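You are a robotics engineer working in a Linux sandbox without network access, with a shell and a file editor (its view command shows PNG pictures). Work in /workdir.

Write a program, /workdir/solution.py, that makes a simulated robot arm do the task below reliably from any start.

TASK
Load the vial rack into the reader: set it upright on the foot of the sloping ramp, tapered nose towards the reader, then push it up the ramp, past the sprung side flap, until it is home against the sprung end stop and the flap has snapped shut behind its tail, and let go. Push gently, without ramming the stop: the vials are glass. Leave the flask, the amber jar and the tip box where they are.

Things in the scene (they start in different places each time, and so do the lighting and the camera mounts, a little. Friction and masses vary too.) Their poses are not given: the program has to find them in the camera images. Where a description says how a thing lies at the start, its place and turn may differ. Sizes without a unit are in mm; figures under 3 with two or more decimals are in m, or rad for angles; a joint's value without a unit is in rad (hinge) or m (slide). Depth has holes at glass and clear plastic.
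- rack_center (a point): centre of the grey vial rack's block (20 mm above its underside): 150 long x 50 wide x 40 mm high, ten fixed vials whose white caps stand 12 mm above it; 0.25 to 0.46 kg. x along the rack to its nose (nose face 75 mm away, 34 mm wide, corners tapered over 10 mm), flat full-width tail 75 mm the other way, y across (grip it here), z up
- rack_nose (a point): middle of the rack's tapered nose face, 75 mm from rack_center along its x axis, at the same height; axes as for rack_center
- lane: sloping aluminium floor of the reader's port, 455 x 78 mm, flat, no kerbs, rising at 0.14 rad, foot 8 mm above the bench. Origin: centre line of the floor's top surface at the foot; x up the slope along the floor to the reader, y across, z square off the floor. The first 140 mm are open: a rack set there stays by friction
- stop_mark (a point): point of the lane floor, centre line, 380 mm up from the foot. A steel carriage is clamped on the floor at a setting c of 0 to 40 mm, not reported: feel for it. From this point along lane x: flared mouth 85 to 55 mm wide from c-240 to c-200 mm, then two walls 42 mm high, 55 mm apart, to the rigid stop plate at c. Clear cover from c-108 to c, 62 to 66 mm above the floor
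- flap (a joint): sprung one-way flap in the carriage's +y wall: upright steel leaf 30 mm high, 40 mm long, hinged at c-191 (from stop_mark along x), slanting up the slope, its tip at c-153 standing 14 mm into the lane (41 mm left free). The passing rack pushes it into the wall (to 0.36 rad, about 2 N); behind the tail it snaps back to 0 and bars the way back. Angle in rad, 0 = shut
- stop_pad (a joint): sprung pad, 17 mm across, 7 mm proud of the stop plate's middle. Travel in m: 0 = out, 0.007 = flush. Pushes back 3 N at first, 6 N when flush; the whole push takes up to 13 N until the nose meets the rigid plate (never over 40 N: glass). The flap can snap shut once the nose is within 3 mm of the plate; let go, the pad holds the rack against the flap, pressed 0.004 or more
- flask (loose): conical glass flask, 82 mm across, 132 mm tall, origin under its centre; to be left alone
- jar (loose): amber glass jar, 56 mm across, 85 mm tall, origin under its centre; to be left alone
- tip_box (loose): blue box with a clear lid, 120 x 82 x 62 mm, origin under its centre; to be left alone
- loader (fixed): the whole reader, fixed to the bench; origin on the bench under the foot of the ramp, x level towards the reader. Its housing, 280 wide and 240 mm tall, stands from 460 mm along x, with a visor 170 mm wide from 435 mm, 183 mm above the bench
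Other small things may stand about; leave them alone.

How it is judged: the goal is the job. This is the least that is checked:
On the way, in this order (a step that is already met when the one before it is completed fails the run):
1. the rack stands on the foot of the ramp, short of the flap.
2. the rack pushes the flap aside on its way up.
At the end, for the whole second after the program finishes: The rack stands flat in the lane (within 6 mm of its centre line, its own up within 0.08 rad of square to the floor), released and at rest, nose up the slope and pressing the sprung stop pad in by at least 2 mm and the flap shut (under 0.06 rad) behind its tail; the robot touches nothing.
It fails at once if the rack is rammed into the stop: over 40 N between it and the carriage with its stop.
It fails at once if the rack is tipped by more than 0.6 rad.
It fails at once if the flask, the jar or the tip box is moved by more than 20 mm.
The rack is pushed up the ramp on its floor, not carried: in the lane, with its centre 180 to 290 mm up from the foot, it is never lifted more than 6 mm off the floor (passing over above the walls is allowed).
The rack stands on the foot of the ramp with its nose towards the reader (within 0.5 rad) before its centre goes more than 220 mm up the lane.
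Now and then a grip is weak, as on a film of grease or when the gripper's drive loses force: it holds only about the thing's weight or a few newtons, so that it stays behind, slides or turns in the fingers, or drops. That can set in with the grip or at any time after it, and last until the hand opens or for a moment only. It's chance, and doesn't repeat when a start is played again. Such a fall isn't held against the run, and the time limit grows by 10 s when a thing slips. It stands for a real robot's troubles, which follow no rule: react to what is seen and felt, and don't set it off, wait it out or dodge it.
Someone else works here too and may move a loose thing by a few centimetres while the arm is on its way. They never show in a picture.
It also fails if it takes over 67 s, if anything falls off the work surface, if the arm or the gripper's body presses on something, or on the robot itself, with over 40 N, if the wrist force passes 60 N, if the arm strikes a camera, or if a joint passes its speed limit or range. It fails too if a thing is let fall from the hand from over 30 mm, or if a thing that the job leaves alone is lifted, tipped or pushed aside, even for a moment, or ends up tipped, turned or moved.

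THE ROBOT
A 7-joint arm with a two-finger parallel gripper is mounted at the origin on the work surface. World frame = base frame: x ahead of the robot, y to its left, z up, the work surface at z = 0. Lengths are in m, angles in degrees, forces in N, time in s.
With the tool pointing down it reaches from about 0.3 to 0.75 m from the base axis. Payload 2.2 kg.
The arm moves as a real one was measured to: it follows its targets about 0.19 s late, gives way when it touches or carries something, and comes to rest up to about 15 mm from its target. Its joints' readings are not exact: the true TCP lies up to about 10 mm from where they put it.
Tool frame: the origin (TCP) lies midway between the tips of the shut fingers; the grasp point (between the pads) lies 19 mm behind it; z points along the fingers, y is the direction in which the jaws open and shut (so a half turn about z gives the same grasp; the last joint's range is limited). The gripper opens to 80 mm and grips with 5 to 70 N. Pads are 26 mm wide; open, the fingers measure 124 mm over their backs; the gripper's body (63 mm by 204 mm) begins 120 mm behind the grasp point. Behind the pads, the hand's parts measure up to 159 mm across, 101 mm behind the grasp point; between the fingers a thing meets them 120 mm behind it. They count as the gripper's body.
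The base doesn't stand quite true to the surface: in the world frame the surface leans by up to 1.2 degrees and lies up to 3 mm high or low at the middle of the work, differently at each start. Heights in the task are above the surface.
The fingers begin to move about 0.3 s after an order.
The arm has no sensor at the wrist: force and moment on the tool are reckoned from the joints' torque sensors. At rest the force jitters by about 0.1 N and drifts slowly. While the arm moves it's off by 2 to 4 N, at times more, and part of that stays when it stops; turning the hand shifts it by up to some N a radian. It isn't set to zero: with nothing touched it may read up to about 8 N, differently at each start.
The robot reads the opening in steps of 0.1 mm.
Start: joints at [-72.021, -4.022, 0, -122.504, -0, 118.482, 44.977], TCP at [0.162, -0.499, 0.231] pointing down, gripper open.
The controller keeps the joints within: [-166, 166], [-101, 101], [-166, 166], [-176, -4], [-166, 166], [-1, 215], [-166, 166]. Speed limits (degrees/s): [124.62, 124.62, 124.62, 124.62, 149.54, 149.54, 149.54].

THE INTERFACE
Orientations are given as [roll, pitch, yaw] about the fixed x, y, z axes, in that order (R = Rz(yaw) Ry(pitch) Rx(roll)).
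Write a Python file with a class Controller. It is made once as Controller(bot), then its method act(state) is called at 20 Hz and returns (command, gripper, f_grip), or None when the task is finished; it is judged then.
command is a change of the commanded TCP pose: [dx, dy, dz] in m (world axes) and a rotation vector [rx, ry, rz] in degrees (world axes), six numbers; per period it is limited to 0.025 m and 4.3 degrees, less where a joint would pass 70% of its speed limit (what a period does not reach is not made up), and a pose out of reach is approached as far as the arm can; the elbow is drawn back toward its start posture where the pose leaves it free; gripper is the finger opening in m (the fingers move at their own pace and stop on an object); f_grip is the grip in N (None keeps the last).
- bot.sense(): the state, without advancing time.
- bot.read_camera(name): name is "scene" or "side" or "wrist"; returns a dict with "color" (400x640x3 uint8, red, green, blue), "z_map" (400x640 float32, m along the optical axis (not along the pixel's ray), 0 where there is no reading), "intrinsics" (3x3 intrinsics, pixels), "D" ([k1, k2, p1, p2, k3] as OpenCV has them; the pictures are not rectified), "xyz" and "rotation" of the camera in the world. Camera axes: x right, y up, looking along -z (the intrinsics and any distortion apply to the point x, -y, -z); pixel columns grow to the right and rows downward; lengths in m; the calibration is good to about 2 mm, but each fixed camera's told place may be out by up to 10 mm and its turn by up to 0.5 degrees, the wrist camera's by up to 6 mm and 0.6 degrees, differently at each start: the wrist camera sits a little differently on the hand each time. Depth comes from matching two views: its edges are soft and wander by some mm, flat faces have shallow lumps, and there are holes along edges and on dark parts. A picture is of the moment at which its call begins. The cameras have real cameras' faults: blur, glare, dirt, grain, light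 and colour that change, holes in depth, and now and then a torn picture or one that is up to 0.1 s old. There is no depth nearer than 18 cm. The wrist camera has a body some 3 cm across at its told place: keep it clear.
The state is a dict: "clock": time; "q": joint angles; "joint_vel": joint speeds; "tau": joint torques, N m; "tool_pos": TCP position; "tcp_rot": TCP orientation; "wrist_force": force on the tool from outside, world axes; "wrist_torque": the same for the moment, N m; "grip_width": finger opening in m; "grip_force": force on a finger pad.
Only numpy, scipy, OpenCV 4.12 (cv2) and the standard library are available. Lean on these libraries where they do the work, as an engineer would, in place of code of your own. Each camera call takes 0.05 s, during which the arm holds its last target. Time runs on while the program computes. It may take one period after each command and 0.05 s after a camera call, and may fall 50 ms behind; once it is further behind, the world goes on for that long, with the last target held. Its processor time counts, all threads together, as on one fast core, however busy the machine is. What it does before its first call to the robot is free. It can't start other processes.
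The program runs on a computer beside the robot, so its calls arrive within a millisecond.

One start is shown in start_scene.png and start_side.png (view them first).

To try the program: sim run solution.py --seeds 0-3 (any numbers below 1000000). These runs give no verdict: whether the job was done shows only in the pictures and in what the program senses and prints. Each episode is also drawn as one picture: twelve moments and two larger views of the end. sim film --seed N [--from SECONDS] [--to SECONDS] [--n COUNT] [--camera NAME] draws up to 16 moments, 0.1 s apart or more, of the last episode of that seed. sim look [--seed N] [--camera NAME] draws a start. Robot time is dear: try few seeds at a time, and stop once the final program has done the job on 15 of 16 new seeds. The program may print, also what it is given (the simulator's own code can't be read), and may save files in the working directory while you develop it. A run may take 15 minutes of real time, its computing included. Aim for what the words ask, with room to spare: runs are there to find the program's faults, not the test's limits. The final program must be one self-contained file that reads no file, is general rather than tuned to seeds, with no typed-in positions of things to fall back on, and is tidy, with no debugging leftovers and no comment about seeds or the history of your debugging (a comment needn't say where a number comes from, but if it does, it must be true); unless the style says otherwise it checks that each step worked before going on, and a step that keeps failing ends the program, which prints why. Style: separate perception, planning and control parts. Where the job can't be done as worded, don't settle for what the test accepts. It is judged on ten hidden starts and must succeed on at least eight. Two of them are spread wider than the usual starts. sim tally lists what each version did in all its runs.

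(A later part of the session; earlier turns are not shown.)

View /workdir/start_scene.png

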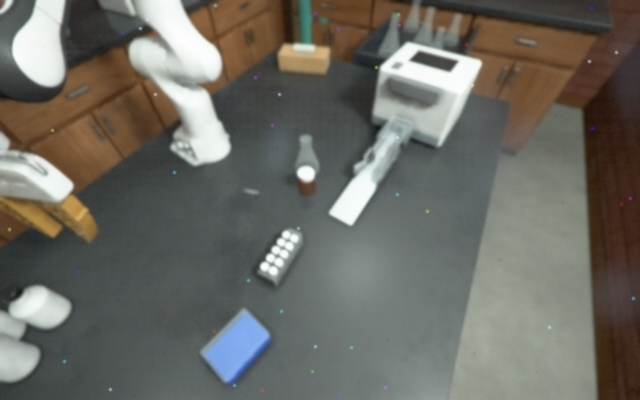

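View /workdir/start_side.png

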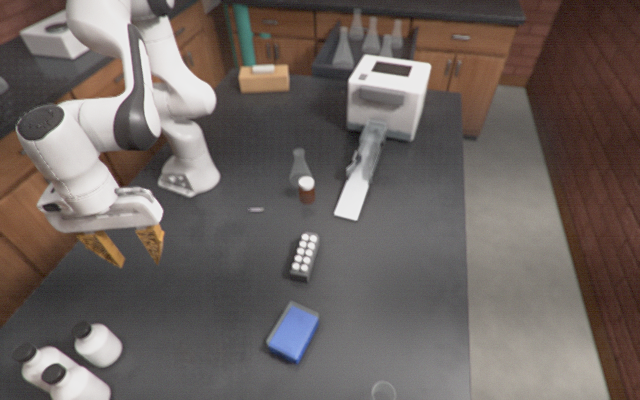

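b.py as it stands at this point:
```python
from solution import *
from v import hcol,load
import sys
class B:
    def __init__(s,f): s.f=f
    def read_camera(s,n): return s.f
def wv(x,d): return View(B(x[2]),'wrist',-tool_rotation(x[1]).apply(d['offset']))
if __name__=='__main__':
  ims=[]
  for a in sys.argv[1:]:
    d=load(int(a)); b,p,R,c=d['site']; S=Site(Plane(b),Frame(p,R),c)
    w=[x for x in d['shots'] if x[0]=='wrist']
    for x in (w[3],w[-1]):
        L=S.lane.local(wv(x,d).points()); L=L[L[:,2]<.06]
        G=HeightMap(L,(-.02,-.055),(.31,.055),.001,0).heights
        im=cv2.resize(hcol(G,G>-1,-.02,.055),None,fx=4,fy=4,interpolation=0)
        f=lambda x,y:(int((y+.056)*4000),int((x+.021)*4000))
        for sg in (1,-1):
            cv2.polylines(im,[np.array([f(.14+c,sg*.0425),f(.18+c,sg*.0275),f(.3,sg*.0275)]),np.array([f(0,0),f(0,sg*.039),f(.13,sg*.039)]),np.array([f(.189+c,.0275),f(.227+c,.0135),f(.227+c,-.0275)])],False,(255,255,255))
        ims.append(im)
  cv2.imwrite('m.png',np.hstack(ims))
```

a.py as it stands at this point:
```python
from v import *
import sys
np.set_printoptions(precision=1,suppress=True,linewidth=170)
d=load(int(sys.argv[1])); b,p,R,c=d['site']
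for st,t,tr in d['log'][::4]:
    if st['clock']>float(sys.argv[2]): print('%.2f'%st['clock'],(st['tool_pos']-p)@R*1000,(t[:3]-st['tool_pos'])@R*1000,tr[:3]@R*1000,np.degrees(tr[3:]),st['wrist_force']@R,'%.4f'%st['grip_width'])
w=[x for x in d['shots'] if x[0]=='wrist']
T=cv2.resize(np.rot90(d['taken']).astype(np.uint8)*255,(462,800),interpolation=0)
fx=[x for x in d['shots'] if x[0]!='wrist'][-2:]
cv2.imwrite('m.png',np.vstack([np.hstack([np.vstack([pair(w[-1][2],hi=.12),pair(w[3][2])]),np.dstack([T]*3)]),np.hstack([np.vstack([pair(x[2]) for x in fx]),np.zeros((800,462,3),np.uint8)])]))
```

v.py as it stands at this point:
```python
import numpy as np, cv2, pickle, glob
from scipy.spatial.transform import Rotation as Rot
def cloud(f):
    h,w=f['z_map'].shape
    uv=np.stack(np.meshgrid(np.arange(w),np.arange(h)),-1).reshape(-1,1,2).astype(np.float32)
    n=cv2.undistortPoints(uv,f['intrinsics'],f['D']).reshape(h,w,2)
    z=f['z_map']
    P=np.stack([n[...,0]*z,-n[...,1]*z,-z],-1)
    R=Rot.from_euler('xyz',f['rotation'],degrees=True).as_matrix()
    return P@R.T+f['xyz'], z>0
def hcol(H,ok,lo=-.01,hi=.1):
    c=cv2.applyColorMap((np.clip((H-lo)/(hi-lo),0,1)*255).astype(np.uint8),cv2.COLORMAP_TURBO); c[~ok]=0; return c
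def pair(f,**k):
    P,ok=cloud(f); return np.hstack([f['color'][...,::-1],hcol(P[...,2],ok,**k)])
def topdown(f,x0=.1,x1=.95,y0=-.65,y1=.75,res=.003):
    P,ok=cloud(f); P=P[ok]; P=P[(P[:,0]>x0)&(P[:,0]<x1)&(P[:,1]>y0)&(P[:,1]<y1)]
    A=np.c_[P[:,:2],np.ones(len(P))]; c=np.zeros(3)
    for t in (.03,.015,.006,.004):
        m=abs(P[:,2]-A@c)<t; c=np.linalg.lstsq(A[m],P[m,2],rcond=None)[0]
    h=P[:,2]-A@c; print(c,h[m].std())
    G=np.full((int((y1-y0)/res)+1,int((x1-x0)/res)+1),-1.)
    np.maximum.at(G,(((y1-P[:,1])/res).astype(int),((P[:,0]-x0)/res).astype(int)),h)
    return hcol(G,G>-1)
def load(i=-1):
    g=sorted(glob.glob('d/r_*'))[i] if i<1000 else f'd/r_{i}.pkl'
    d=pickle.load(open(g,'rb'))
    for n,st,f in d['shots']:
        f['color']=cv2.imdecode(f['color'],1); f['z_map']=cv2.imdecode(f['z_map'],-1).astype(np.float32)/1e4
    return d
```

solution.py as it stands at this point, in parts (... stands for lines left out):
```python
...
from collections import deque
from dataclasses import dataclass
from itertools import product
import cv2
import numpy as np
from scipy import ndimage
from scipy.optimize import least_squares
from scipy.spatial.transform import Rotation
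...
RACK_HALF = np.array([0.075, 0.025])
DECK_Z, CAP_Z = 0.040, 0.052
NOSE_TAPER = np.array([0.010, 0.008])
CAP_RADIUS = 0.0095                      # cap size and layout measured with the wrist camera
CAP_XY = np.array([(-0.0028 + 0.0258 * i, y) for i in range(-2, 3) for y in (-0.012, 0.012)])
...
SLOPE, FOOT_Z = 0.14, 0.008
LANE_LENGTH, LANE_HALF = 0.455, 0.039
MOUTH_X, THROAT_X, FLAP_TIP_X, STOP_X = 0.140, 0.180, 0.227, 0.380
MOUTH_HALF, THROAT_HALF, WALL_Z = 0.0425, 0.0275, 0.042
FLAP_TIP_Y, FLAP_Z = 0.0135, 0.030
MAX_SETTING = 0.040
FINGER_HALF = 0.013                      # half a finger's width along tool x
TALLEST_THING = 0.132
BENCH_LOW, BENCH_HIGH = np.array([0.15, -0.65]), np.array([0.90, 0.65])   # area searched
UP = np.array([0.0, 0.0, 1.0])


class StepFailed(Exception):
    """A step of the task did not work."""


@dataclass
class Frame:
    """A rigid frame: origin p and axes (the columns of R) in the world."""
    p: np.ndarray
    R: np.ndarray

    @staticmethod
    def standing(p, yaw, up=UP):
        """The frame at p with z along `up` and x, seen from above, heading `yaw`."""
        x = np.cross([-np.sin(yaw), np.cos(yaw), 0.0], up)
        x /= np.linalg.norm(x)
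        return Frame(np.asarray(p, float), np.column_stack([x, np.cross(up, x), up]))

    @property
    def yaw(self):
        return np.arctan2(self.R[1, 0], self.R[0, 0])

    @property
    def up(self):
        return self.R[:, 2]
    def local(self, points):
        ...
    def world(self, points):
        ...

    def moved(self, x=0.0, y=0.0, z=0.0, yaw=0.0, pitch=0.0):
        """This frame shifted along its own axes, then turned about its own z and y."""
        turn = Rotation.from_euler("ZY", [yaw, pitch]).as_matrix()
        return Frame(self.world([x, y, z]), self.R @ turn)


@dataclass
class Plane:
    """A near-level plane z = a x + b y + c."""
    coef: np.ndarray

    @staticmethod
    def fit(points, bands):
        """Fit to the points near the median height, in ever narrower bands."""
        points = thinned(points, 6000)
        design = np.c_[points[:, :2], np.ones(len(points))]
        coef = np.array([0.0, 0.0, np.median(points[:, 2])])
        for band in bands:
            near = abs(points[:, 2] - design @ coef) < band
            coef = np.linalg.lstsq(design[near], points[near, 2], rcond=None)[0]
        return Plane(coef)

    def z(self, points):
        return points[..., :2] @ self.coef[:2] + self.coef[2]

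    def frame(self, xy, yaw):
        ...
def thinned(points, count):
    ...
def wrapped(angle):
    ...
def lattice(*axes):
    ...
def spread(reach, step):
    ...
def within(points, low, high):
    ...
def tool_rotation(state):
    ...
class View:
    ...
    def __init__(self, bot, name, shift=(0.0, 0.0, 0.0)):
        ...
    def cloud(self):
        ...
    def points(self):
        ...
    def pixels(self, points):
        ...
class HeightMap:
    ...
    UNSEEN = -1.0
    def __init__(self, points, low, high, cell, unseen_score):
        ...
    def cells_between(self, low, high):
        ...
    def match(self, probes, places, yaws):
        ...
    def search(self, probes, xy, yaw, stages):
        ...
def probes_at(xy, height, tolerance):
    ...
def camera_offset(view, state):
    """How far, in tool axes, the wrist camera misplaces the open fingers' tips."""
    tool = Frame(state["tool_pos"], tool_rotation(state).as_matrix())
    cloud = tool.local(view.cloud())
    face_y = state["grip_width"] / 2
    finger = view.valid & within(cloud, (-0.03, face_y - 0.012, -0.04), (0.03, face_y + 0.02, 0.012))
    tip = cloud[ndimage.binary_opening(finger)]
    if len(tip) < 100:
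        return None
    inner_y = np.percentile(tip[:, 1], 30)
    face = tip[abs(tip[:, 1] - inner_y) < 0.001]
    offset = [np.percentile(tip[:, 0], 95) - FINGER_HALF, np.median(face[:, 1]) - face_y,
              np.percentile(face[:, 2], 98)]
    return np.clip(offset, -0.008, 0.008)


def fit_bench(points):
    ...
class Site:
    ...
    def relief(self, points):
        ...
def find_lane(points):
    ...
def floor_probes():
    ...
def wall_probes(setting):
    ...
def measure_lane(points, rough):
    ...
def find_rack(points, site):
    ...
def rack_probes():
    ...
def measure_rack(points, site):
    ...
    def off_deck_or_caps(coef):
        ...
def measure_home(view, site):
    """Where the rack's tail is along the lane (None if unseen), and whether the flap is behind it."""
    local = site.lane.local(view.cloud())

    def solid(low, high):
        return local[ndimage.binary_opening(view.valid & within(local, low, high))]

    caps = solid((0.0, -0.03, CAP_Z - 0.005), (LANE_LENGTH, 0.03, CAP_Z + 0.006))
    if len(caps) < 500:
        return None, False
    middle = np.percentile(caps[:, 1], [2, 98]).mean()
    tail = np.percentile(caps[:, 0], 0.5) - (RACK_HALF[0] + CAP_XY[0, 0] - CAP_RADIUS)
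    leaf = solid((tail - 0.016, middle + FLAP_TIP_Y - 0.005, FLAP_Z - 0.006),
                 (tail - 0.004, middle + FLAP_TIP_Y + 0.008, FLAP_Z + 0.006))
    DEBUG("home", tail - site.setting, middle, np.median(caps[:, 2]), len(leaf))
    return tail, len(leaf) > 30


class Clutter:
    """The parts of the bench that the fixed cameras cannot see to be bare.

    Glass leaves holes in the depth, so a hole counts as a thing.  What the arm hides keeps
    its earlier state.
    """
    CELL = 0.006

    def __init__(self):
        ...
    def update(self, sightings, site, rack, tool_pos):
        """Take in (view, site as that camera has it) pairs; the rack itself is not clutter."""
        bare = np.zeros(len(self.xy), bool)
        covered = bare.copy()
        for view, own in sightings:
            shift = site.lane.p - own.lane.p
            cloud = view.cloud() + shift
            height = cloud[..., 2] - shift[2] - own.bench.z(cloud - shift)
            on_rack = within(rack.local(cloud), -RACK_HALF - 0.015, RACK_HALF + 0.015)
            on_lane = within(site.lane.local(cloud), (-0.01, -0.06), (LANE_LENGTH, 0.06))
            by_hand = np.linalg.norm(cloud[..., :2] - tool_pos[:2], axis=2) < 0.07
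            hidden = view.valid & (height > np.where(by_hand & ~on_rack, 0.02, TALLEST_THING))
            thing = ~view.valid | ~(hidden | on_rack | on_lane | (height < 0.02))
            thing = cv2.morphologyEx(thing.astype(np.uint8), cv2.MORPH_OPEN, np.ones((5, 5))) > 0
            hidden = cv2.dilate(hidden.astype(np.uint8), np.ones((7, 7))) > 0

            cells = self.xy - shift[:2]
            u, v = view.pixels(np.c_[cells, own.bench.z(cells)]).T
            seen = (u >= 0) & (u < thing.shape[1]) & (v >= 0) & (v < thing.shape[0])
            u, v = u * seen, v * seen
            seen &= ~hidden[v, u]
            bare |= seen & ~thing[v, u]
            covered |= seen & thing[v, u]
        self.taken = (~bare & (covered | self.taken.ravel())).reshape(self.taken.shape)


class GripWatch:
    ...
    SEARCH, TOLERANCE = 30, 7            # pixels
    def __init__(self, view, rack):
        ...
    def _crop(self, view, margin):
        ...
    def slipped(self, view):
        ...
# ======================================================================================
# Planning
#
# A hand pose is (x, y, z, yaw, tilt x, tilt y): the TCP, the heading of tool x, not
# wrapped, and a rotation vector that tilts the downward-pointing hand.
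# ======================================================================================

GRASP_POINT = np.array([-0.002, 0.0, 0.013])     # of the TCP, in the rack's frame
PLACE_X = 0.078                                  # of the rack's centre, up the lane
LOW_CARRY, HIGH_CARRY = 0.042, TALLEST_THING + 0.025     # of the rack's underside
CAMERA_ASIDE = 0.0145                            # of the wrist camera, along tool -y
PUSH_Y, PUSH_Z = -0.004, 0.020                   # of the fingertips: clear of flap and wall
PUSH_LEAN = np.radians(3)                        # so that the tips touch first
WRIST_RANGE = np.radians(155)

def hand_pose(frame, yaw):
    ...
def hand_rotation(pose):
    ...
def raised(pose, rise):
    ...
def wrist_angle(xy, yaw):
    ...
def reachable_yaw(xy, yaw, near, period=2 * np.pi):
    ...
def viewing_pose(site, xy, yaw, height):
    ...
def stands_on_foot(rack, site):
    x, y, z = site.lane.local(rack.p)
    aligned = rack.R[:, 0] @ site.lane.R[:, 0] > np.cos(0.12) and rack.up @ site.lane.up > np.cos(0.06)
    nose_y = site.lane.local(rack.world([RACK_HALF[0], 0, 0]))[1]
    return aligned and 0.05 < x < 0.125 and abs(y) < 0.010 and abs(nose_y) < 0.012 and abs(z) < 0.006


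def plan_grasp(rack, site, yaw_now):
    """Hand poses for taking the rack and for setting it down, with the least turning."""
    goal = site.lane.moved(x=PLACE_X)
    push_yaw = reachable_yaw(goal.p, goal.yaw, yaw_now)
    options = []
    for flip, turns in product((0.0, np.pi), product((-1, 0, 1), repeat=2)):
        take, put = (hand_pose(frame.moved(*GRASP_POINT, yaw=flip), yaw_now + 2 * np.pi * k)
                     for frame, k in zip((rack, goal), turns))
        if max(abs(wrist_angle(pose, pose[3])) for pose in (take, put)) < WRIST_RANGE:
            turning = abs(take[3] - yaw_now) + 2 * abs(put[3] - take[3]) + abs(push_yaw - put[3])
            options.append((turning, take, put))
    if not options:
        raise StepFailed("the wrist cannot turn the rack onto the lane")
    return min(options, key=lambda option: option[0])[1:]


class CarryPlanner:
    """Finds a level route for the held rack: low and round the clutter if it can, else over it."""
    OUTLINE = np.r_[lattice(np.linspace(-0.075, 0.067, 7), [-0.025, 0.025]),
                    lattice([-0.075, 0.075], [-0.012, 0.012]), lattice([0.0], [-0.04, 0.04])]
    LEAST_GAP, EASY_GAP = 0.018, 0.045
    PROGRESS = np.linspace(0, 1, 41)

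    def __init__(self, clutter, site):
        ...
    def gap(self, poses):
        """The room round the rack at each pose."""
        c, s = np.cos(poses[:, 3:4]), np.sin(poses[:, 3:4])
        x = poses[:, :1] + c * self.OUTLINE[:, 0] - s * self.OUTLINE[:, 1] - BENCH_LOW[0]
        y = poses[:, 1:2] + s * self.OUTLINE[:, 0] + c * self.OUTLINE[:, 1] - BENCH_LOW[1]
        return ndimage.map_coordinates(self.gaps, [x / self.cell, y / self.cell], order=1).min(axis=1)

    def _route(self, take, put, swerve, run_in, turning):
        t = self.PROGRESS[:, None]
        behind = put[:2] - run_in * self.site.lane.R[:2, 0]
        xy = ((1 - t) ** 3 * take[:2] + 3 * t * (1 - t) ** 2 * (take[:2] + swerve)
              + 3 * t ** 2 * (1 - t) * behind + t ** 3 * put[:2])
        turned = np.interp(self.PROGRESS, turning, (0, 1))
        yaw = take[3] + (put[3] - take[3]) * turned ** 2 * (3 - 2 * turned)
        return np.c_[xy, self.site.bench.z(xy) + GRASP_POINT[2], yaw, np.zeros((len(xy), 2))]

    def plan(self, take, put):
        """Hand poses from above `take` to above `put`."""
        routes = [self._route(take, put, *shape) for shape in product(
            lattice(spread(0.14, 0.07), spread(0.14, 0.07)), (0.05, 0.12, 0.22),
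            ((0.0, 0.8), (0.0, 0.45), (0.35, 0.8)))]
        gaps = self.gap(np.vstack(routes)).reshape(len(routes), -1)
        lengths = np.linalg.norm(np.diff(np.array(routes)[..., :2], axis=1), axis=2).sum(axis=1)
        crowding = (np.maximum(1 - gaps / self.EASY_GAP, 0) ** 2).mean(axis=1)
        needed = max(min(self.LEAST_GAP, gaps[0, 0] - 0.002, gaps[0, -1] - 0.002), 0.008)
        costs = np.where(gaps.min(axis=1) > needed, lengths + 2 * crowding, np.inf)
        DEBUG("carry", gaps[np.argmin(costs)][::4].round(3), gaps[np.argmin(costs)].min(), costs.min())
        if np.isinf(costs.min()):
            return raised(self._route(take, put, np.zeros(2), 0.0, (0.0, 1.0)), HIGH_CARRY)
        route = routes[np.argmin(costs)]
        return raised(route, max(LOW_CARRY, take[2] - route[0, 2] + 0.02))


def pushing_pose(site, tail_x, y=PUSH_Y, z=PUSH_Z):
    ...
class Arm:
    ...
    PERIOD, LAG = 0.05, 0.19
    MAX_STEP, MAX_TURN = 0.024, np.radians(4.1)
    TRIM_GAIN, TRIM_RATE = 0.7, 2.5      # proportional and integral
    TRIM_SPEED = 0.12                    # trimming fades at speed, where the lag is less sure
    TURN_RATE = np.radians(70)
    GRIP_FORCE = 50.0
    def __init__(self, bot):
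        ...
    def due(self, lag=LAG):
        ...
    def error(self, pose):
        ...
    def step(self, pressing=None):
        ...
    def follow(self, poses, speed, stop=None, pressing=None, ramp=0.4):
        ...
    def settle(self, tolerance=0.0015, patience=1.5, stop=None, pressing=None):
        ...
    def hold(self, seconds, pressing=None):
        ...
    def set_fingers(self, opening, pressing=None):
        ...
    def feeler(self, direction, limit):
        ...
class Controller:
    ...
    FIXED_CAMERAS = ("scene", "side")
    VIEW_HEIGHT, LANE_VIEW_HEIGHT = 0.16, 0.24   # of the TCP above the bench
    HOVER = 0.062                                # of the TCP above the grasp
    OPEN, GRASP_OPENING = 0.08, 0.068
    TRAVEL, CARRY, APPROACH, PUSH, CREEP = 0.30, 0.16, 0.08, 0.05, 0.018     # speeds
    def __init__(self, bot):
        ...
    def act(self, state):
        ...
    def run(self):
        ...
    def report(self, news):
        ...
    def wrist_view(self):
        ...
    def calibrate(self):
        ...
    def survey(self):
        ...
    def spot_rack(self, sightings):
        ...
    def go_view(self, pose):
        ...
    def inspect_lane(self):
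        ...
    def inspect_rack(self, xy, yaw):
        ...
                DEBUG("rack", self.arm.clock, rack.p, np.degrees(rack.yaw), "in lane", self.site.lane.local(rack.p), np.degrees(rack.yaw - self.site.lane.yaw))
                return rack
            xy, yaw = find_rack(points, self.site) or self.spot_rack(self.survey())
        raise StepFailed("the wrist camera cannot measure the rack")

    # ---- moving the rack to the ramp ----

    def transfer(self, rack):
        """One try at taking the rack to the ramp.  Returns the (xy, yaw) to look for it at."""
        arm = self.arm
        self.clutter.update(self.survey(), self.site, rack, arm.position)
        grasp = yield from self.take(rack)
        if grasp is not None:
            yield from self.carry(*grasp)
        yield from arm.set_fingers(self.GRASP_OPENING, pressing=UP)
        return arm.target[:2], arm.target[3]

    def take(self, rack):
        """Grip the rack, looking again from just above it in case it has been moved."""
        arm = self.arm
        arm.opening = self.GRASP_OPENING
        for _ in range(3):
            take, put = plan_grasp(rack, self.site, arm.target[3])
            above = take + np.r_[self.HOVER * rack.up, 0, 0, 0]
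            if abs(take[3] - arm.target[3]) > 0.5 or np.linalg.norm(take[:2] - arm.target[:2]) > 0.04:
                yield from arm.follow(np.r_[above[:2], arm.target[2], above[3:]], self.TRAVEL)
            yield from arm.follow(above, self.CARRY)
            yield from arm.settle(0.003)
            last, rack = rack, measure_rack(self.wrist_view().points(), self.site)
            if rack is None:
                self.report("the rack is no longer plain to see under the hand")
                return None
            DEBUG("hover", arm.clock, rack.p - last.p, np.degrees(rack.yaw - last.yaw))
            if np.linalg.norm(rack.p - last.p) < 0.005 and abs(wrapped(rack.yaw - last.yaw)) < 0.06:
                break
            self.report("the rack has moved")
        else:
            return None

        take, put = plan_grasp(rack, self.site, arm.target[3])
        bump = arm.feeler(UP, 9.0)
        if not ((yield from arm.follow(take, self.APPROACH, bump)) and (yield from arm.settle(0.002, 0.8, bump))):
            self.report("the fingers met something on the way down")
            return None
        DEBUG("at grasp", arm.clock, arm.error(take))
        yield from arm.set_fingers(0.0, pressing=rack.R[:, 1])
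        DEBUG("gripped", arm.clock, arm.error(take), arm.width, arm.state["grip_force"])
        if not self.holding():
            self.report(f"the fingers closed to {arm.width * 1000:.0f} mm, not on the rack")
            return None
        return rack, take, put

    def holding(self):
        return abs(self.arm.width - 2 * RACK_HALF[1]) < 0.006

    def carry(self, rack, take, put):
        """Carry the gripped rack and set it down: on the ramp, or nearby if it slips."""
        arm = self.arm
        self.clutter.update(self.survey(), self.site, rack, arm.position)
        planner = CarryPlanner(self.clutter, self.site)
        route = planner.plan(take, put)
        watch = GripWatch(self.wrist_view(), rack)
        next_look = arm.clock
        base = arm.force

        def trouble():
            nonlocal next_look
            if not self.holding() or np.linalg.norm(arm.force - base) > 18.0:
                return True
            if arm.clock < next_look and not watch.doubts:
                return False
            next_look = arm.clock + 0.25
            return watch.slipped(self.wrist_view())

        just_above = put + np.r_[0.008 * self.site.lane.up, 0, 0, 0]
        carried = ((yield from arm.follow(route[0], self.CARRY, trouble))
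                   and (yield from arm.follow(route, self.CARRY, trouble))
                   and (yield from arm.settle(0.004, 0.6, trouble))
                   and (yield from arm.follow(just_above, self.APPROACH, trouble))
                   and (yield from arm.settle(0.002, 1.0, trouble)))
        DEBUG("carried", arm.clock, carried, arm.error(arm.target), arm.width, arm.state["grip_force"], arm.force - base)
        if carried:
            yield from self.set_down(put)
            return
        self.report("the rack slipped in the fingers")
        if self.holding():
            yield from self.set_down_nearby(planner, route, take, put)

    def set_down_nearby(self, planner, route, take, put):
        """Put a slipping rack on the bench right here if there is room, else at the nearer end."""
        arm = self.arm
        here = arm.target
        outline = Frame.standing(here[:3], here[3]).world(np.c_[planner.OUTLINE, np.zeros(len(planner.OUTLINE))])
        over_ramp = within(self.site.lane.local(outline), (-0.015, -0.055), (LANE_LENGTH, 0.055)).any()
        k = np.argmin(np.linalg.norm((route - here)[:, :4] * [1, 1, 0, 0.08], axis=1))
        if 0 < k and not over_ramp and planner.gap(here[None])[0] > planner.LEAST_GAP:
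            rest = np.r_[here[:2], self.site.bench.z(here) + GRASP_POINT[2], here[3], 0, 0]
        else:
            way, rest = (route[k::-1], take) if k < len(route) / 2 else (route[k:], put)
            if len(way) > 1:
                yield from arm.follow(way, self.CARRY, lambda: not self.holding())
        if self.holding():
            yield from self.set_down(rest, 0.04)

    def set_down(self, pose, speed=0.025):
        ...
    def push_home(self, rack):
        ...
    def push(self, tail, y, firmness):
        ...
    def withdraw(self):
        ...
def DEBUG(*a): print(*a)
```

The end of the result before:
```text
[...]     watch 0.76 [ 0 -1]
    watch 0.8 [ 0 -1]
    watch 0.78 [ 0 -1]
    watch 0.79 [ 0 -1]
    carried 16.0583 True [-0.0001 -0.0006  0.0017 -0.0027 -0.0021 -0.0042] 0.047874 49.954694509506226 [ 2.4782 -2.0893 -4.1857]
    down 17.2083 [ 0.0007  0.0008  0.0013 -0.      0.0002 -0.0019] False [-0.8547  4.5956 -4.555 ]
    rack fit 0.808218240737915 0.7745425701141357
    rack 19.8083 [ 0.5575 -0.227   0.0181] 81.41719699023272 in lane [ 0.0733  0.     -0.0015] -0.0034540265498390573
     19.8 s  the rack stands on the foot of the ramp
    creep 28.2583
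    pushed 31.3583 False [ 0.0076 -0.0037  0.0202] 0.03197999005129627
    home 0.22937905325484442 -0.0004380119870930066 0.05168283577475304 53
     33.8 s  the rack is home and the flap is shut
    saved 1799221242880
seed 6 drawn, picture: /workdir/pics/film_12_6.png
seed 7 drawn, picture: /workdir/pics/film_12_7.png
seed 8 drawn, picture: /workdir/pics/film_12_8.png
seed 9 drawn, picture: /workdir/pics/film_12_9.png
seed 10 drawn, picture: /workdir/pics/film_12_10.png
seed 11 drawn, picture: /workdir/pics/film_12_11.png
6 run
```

```bash
cd /workdir; python3 b.py 1799221166720 1799221166682; cp m.png m0.png; python3 a.py 1799221166789 100; cat > c.py <<'E'
from v import *
import sys
np.set_printoptions(precision=1,suppress=True,linewidth=170)
d=load(int(sys.argv[1])); L=d['log']
v=np.array([abs(x[0]['joint_vel']).max() for x in L]); k=v.argmax()
for x in L[k-6:k+6]: print(x[0]['clock'],x[0]['joint_vel'],x[0]['q'])
b,p,R,c=d['site']
for a in sys.argv[1:]:
  d=load(int(a)); b,p,R,c=d['site']
  Q=np.array([(x[0]['tool_pos']-p)@R for x in d['log'] if x[0]['grip_width']<.003])*1000; m=(Q[:,0]>c*1000+150)&(Q[:,2]<30)
  print(Q[m,1:].min(0),Q[m,1:].max(0))
E
python3 c.py 1799221242880 1799221166720 1799221166682 1799221166789 1799221166548 1799221235842
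```

View /workdir/m0.png

View /workdir/m.png

```text
5.1083 [-10.7  -3.7 -13.2 -13.4   0.5   9.6 -62.4] [ -25.7    6.2    5.9 -111.    -1.8  116.   -65.5]
5.1583 [-13.3  -3.6 -14.1 -14.6   1.1  11.4 -69.8] [ -26.4    6.     5.2 -111.7   -1.7  116.5  -68.8]
5.2083 [-15.3  -3.  -14.8 -15.1   1.6  12.4 -75. ] [ -27.1    5.9    4.5 -112.5   -1.7  117.1  -72.4]
5.2583 [-16.8  -2.1 -15.2 -14.8   1.9  13.1 -78.4] [ -27.9    5.7    3.8 -113.2   -1.6  117.7  -76.2]
5.3083 [-17.7  -1.2 -15.1 -14.2   1.9  13.3 -80.5] [ -28.7    5.7    3.  -113.9   -1.5  118.4  -80.2]
5.3583 [-18.2  -0.1 -14.8 -13.    1.9  13.2 -81.5] [ -29.6    5.6    2.3 -114.6   -1.4  119.   -84.3]
5.4083 [-18.2  -0.  -14.3 -12.6   2.   13.1 -81.9] [ -30.5    5.6    1.6 -115.3   -1.3  119.7  -88.4]
5.4583 [-18.1   0.  -13.7 -11.7   1.9  12.6 -81.8] [ -31.5    5.6    0.9 -115.9   -1.2  120.4  -92.5]
5.5083 [-17.9  -0.  -13.  -10.8   1.8  12.  -80.7] [ -32.4    5.6    0.2 -116.4   -1.1  121.   -96.5]
5.5583 [-17.5   0.1 -12.1  -9.5   1.8  11.1 -78.2] [ -33.2    5.6   -0.4 -116.9   -1.   121.5 -100.5]
5.6083 [-17.    0.7 -10.9  -7.7   2.   10.  -74.3] [ -34.1    5.6   -1.  -117.4   -0.9  122.1 -104.4]
5.6583 [-16.2   1.9  -9.6  -5.6   2.    8.9 -69.1] [ -34.9    5.7   -1.5 -117.7   -0.8  122.5 -107.9]
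[-4.6 19.8] [-3.  26.9]
[-5.3 18.1] [-1.5 29.8]
[-5.  19.5] [-2.5 27.6]
[-10.8  16.8] [-1.4 28. ]
[-6.8 19.7] [-3.  29.9]
[-4.6 19.7] [-2.7 26.6]
```

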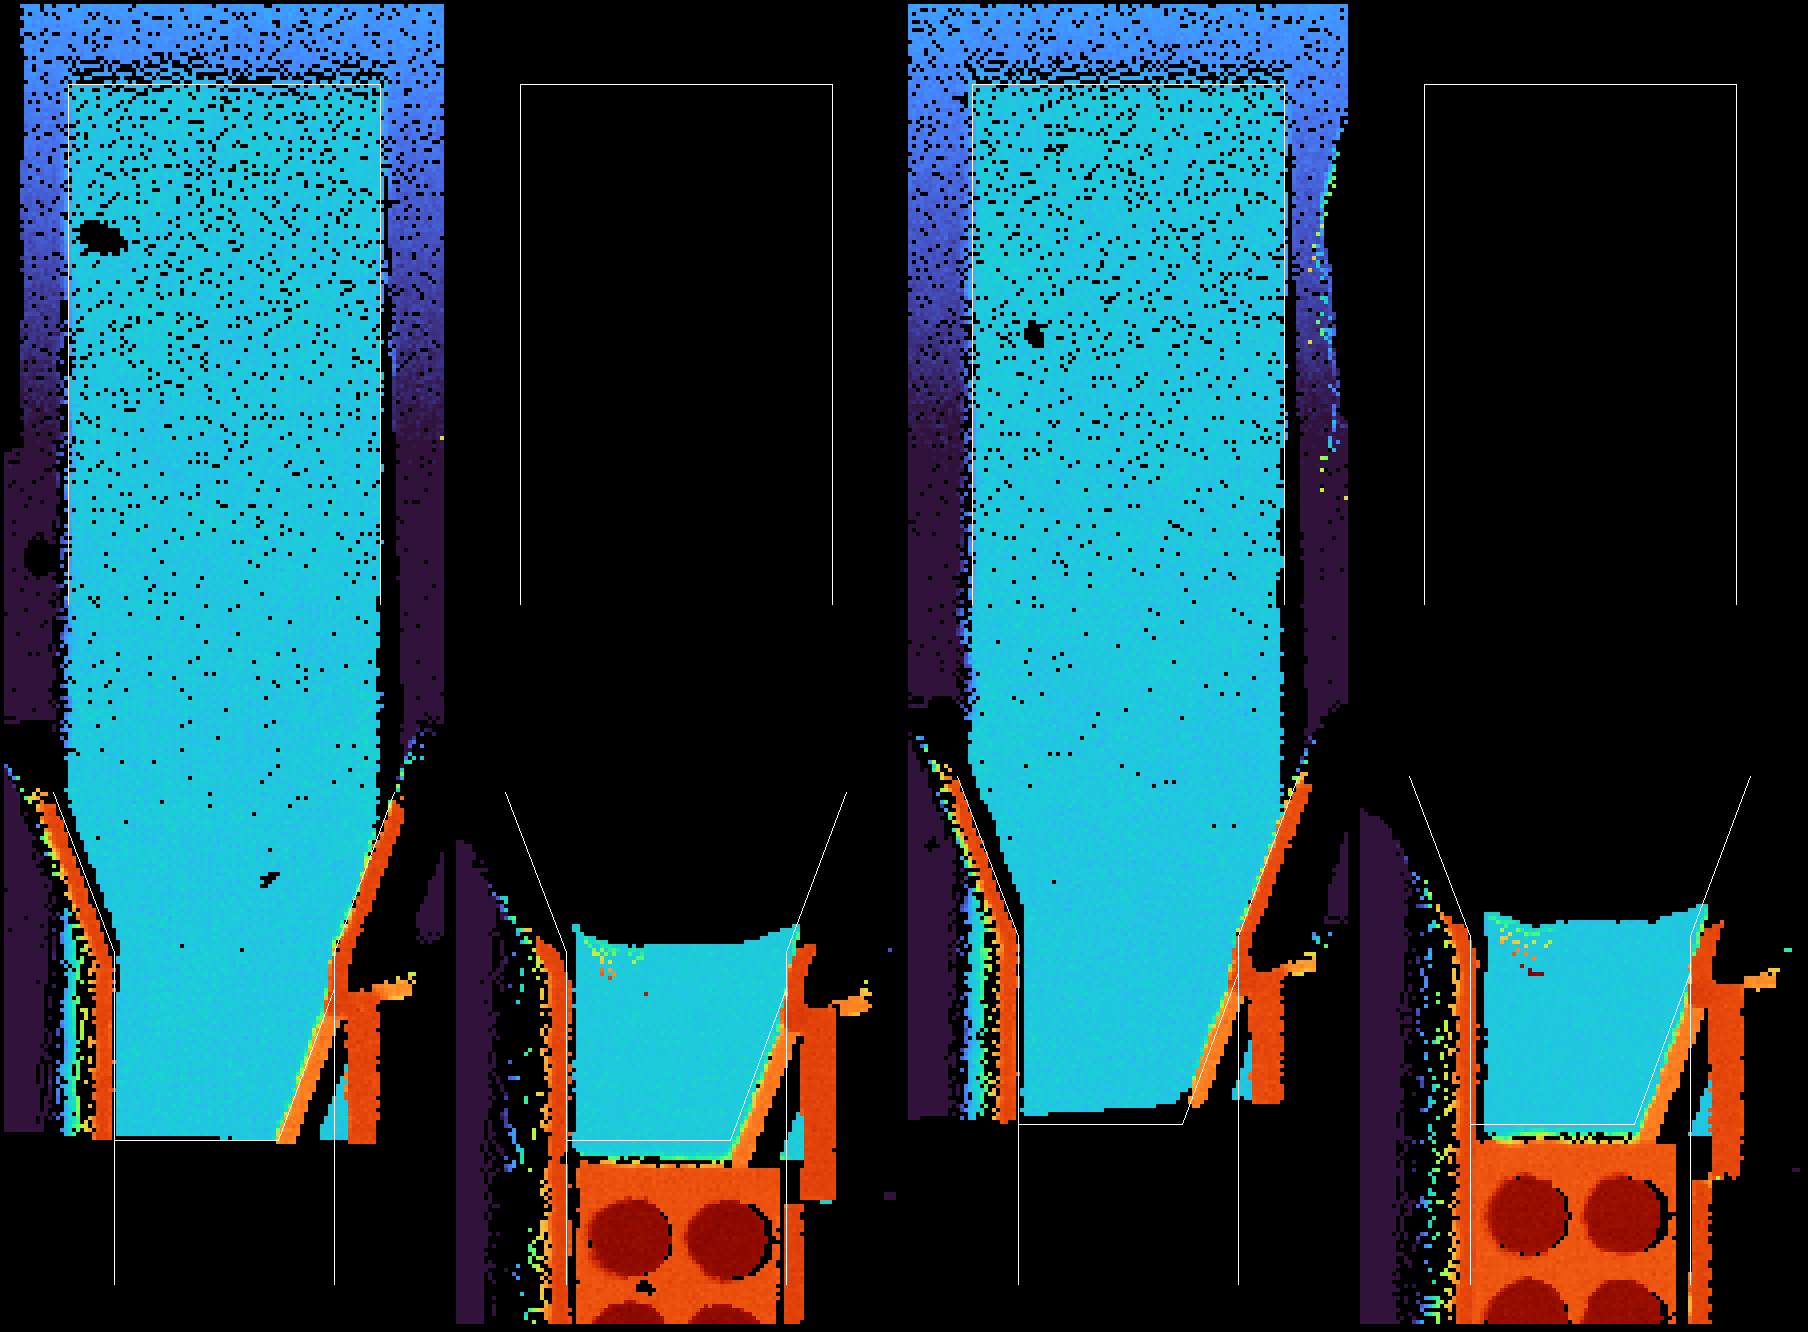

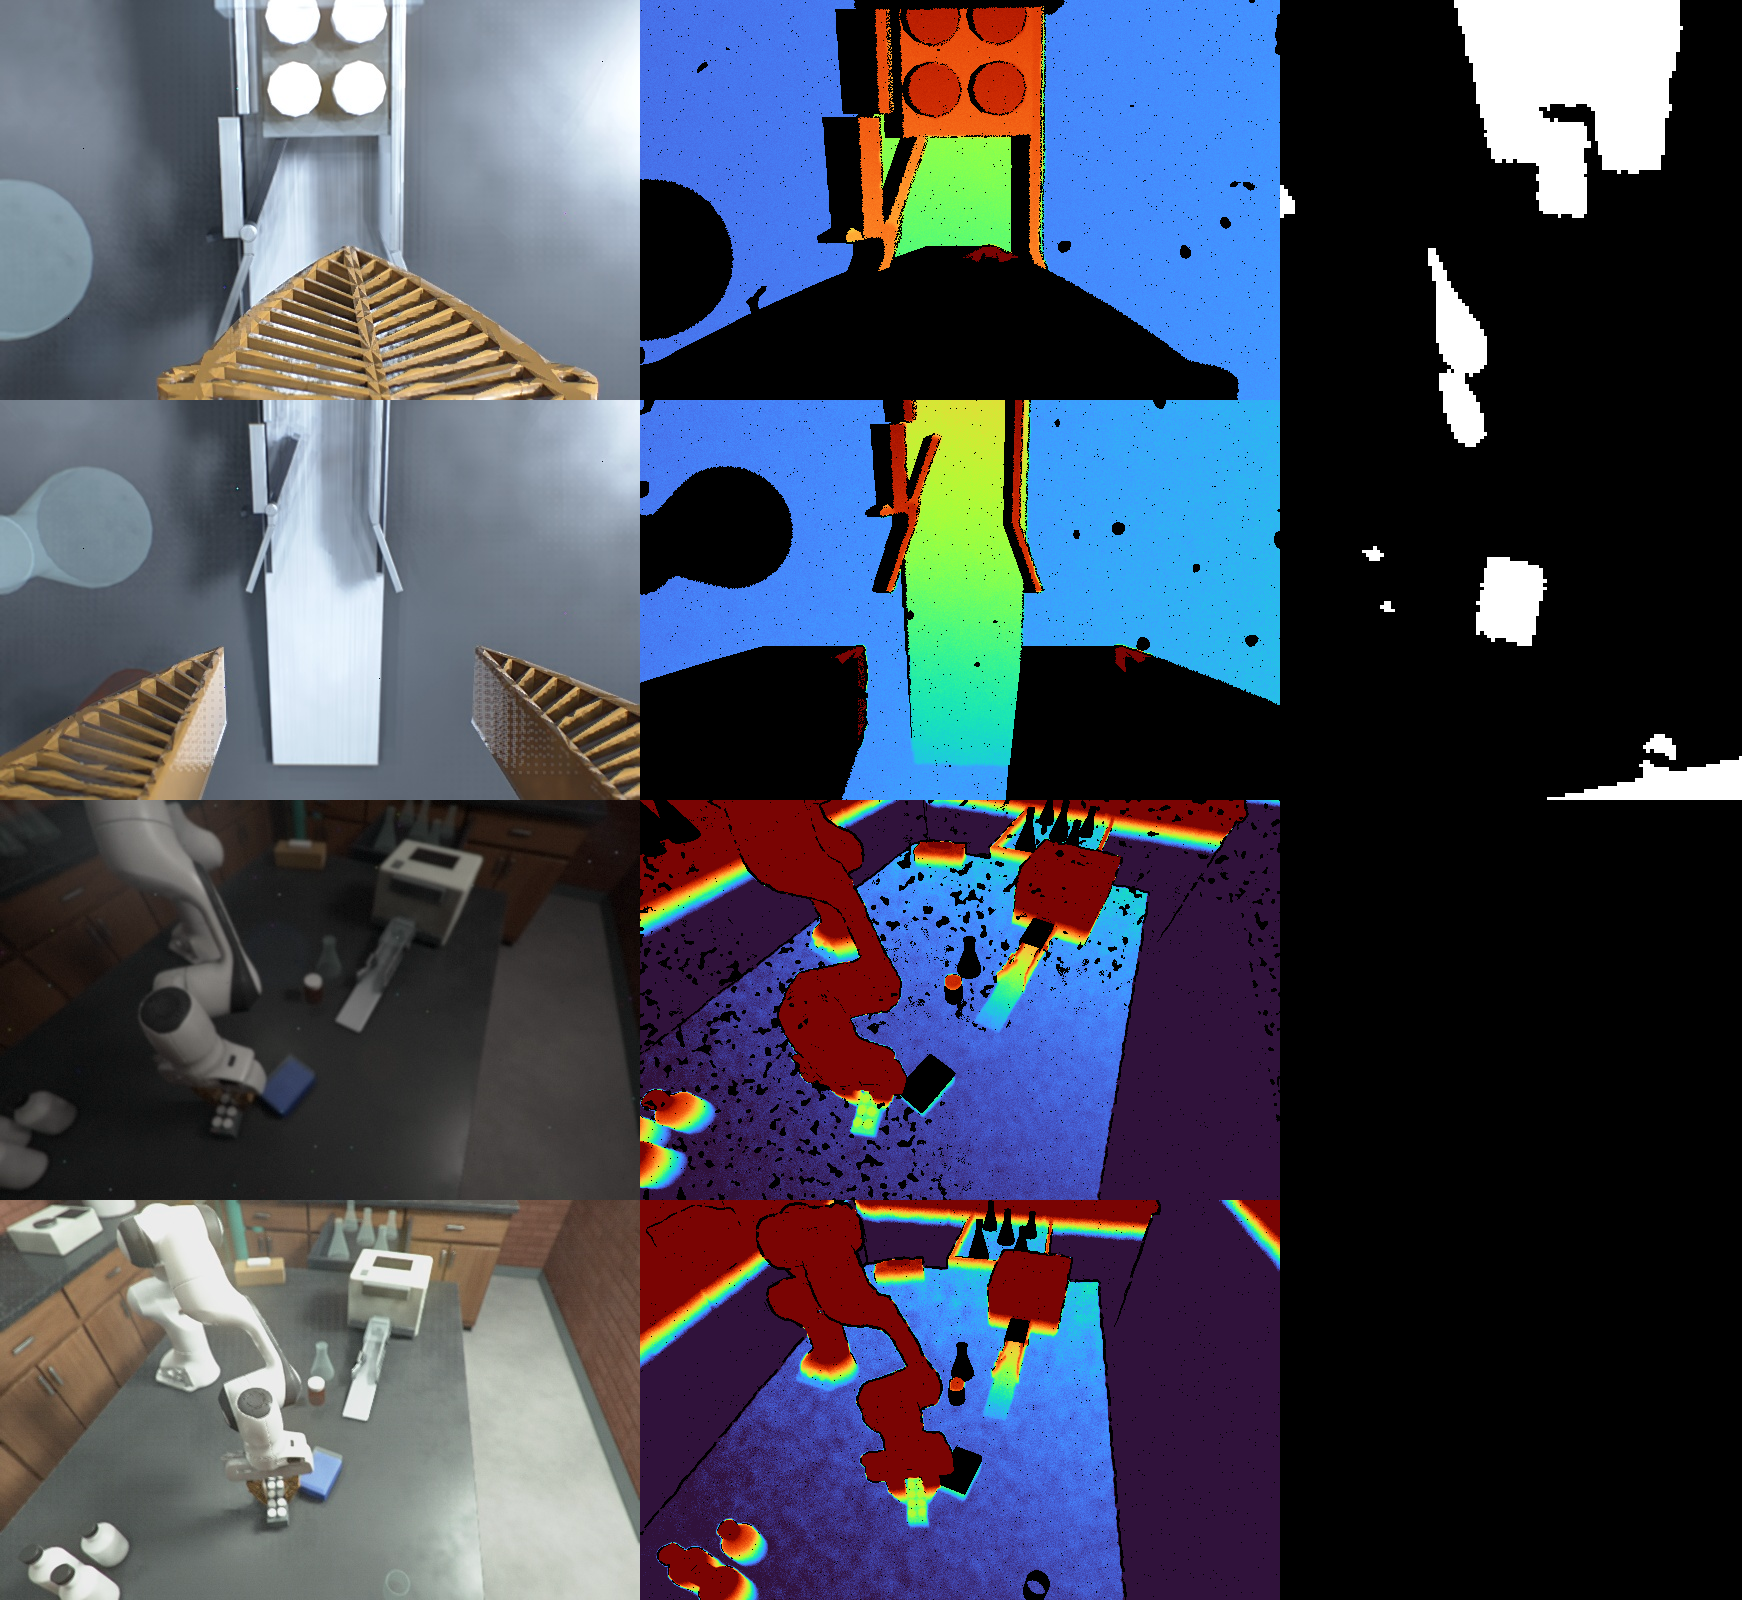

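```bash
cd /workdir; python3 - <<'E'
s=open('solution.py').read()
def rep(a,b):
    global s
    assert s.count(a)==1,(a,s.count(a)); s=s.replace(a,b)
rep('''(tail - 0.016, middle + FLAP_TIP_Y - 0.005, FLAP_Z - 0.006),
                 (tail - 0.004, middle + FLAP_TIP_Y + 0.008, FLAP_Z + 0.006))''','''(tail - 0.012, middle, FLAP_Z - 0.006),
                 (tail - 0.003, middle + RACK_HALF[1] - 0.002, FLAP_Z + 0.006))''')
rep("np.clip(offset, -0.008, 0.008)","np.clip(offset, -0.006, 0.006)")
rep('''            thing = ~view.valid | ~(hidden | on_rack | on_lane | (height < 0.02))
            thing = cv2.morphologyEx(thing.astype(np.uint8), cv2.MORPH_OPEN, np.ones((5, 5))) > 0
''','''            solid = view.valid & ~(hidden | on_rack | on_lane | (height < 0.02))
            blobs = cv2.morphologyEx((solid | ~view.valid).astype(np.uint8), cv2.MORPH_OPEN, np.ones((5, 5)))
            _, labels, stats, _ = cv2.connectedComponentsWithStats(blobs, connectivity=4)
            thing = (blobs > 0) & (solid | (stats[:, cv2.CC_STAT_AREA] > self.LEAST_HOLE)[labels])
''')
rep('''    CELL = 0.006
''','''    CELL = 0.006
    LEAST_HOLE = 220                     # pixels; smaller holes are speckle
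''')
rep("PLACE_X = 0.078 ","PLACE_X = 0.085 ")
# grasp height
rep('''GRASP_POINT = np.array([-0.002, 0.0, 0.013])     # of the TCP, in the rack's frame
''','''GRASP_X, GRASP_Z = -0.002, 0.013                 # of the TCP, in the rack's frame
''')
rep('''def plan_grasp(rack, site, yaw_now):
    """Hand poses for taking the rack and for setting it down, with the least turning."""
    goal = site.lane.moved(x=PLACE_X)
''','''@dataclass
class Grasp:
    """Hand poses for taking the rack and setting it down, and the TCP's height on the rack."""
    take: np.ndarray
    put: np.ndarray
    height: float


def plan_grasp(rack, site, yaw_now):
    """The grasp with the least turning, shallower if the ramp lies under a finger."""
    tips = rack.world(lattice(spread(0.018, 0.018), [-0.044, -0.03, 0.03, 0.044], [0.0]))
    height = np.clip(0.005 - site.relief(tips).min(), GRASP_Z, DECK_Z - 0.012)
    goal = site.lane.moved(x=PLACE_X)
''')
rep("frame.moved(*GRASP_POINT, yaw=flip)","frame.moved(GRASP_X, 0.0, height, flip)")
rep("options.append((turning, take, put))","options.append((turning, Grasp(take, put, height)))")
rep("option[0])[1:]","option[0])[1]")
rep('''    def _route(self, take, put, swerve, run_in, turning):
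        t = self.PROGRESS[:, None]
''','''    def _route(self, grasp, swerve, run_in, turning):
        """A Bezier curve at bench level that ends along the lane; the turn is made over part of it."""
        take, put, t = grasp.take, grasp.put, self.PROGRESS[:, None]
''')
rep("self.site.bench.z(xy) + GRASP_POINT[2], yaw","self.site.bench.z(xy) + grasp.height, yaw")
rep('''    def plan(self, take, put):
        """Hand poses from above `take` to above `put`."""
        routes = [self._route(take, put, *shape)''','''    def plan(self, grasp):
        """Hand poses from above the rack to above its place on the ramp."""
        routes = [self._route(grasp, *shape)''')
rep("lattice(spread(0.14, 0.07), spread(0.14, 0.07)), (0.05, 0.12, 0.22)","lattice(spread(0.21, 0.07), spread(0.21, 0.07)), (0.05, 0.12, 0.22)")
rep("self._route(take, put, np.zeros(2)","self._route(grasp, np.zeros(2)")
rep("take[2] - route[0, 2] + 0.02","grasp.take[2] - route[0, 2] + 0.02")
rep('''        costs = np.where(gaps.min(axis=1) > needed, lengths + 2 * crowding, np.inf)
''','''        in_reach = np.linalg.norm(np.array(routes)[..., :2], axis=2).min(axis=1) > self.LEAST_REACH
        costs = np.where(in_reach & (gaps.min(axis=1) > needed), lengths + 2 * crowding, np.inf)
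''')
rep("    LEAST_GAP, EASY_GAP = 0.018, 0.045\n","    LEAST_GAP, EASY_GAP = 0.018, 0.045\n    LEAST_REACH = 0.3\n")
a=s.index("    def transfer("); b=s.index("    def holding(")
s=s[:a]+'''    def transfer(self, rack):
        """One try at taking the rack to the ramp.  Returns the (xy, yaw) to look for it at."""
        arm = self.arm
        arm.opening = self.GRASP_OPENING
        self.clutter.update(self.survey(), self.site, rack, arm.position)
        rack, grasp = yield from self.line_up(rack)
        if rack is not None and (yield from self.grip(rack, grasp)):
            yield from self.carry(rack, grasp)
        yield from arm.set_fingers(self.GRASP_OPENING, pressing=UP)
        return arm.target[:2], arm.target[3]

    def line_up(self, rack):
        """Hover just over the rack and look again, until it is still where it was thought to be."""
        arm = self.arm
        grasp = plan_grasp(rack, self.site, arm.target[3])
        for _ in range(3):
            above = grasp.take + np.r_[self.HOVER * rack.up, 0, 0, 0]
            if abs(above[3] - arm.target[3]) > 0.5 or np.linalg.norm(above[:2] - arm.target[:2]) > 0.04:
                yield from arm.follow(np.r_[above[:2], max(arm.target[2], above[2]), above[3:]], self.TRAVEL)
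            yield from arm.follow(above, self.CARRY)
            yield from arm.settle(0.003)
            rack = measure_rack(self.wrist_view().points(), self.site)
            if rack is None:
                break
            last, grasp = grasp, plan_grasp(rack, self.site, arm.target[3])
            change = grasp.take - last.take
            DEBUG("hover", arm.clock, change)
            if np.linalg.norm(change[:3]) < 0.006 and np.linalg.norm(change[3:]) < 0.06:
                return rack, grasp
            self.report("the rack has moved")
        self.report("the hand could not be lined up with the rack")
        return None, None

    def grip(self, rack, grasp):
        """Lower the fingers round the rack and close them.  True if they hold it."""
        arm = self.arm
        bump = arm.feeler(UP, 8.0)
        arrived = (yield from arm.follow(grasp.take, self.APPROACH, bump)) and (yield from arm.settle(0.002, 0.8, bump))
        DEBUG("at grasp", arm.clock, arm.error(grasp.take))
        if not arrived or np.linalg.norm(arm.error(grasp.take)[:3]) > 0.008:
            self.report("the fingers met something on the way down")
            return False
        yield from arm.set_fingers(0.0, pressing=rack.R[:, 1])
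        if not self.holding():
            self.report(f"the fingers closed to {arm.width * 1000:.0f} mm, not on the rack")
        return self.holding()

'''+s[b:]
rep("def carry(self, rack, take, put)","def carry(self, rack, grasp)")
rep("planner.plan(take, put)","planner.plan(grasp)")
rep("just_above = put +","just_above = grasp.put +")
rep("self.set_down(put)","self.set_down(grasp.put)")
rep("yield from self.set_down_nearby(planner, route, take, put)","yield from self.set_down_nearby(planner, route, grasp)")
rep("def set_down_nearby(self, planner, route, take, put)","def set_down_nearby(self, planner, route, grasp)")
rep("+ GRASP_POINT[2], here[3]","+ grasp.height, here[3]")
rep("(route[k::-1], take) if k < len(route) / 2 else (route[k:], put)","(route[k::-1], grasp.take) if k < len(route) / 2 else (route[k:], grasp.put)")
rep("abs(self.arm.width - 2 * RACK_HALF[1]) < 0.006","-0.006 < self.arm.width - 2 * RACK_HALF[1] < 0.004")
open('solution.py','w').write(s)
E
cat > e.py <<'E'
from b import *
import glob
np.set_printoptions(precision=3,suppress=True,linewidth=170)
for i in range(len(glob.glob('d/r_*'))):
    d=load(i); b,p,R,c=d['site']; S=Site(Plane(b),Frame(p,R),c)
    w=[x for x in d['shots'] if x[0]=='wrist']
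    measure_home(wv(w[-1],d),S)
    e=[x[0]['q'][6]-np.degrees(wrist_angle(x[1],x[1][3])) for x in d['log'] if abs(x[0]['joint_vel']).max()<3]
    C=Clutter(); q=S.lane.local(np.c_[C.xy,np.zeros(len(C.xy))])[d['taken'].ravel()]
    print('   q7 err',np.min(e).round(1),np.max(e).round(1),'behind foot',np.hypot(q[:,0],np.maximum(abs(q[:,1])-.025,0)).min().round(3), 'side',abs(q[(q[:,0]>0)&(q[:,0]<.25),1]).min().round(3))
E
python3 e.py
```

```text
home 0.23059860825065145 -0.0005185692226613286 0.05188140399281796 56
   q7 err -15.6 3.2 behind foot 0.109 side 0.174
home 0.230955248279981 -0.0006144695407904466 0.05127079647831988 102
   q7 err -12.1 3.2 behind foot 0.217 side 0.171
home 0.23004325907159287 -0.0012673461217124118 0.05164325086657218 87
   q7 err -14.7 3.8 behind foot 0.163 side 0.12
home 0.23170373449866136 0.0003184877168489267 0.052328187215456436 17
   q7 err -13.8 3.8 behind foot 0.092 side 0.163
home 0.23108102187367835 0.0006020758736295529 0.05151816372188629 89
   q7 err -15.3 3.5 behind foot 0.103 side 0.116
home 0.22940477149363772 -0.00227199252532222 0.05141038490630342 101
Traceback (most recent call last):
  File "/workdir/e.py", line 10, in <module>
    print('   q7 err',np.min(e).round(1),np.max(e).round(1),'behind foot',np.hypot(q[:,0],np.maximum(abs(q[:,1])-.025,0)).min().round(3), 'side',abs(q[(q[:,0]>0)&(q[:,0]<.25),1]).min().round(3))
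                                                                                                                                                 ~~~~~~~~~~~~~~~~~~~~~~~~~~~~~~~~~~~~~^^
ValueError: zero-size array to reduction operation minimum which has no identity
```

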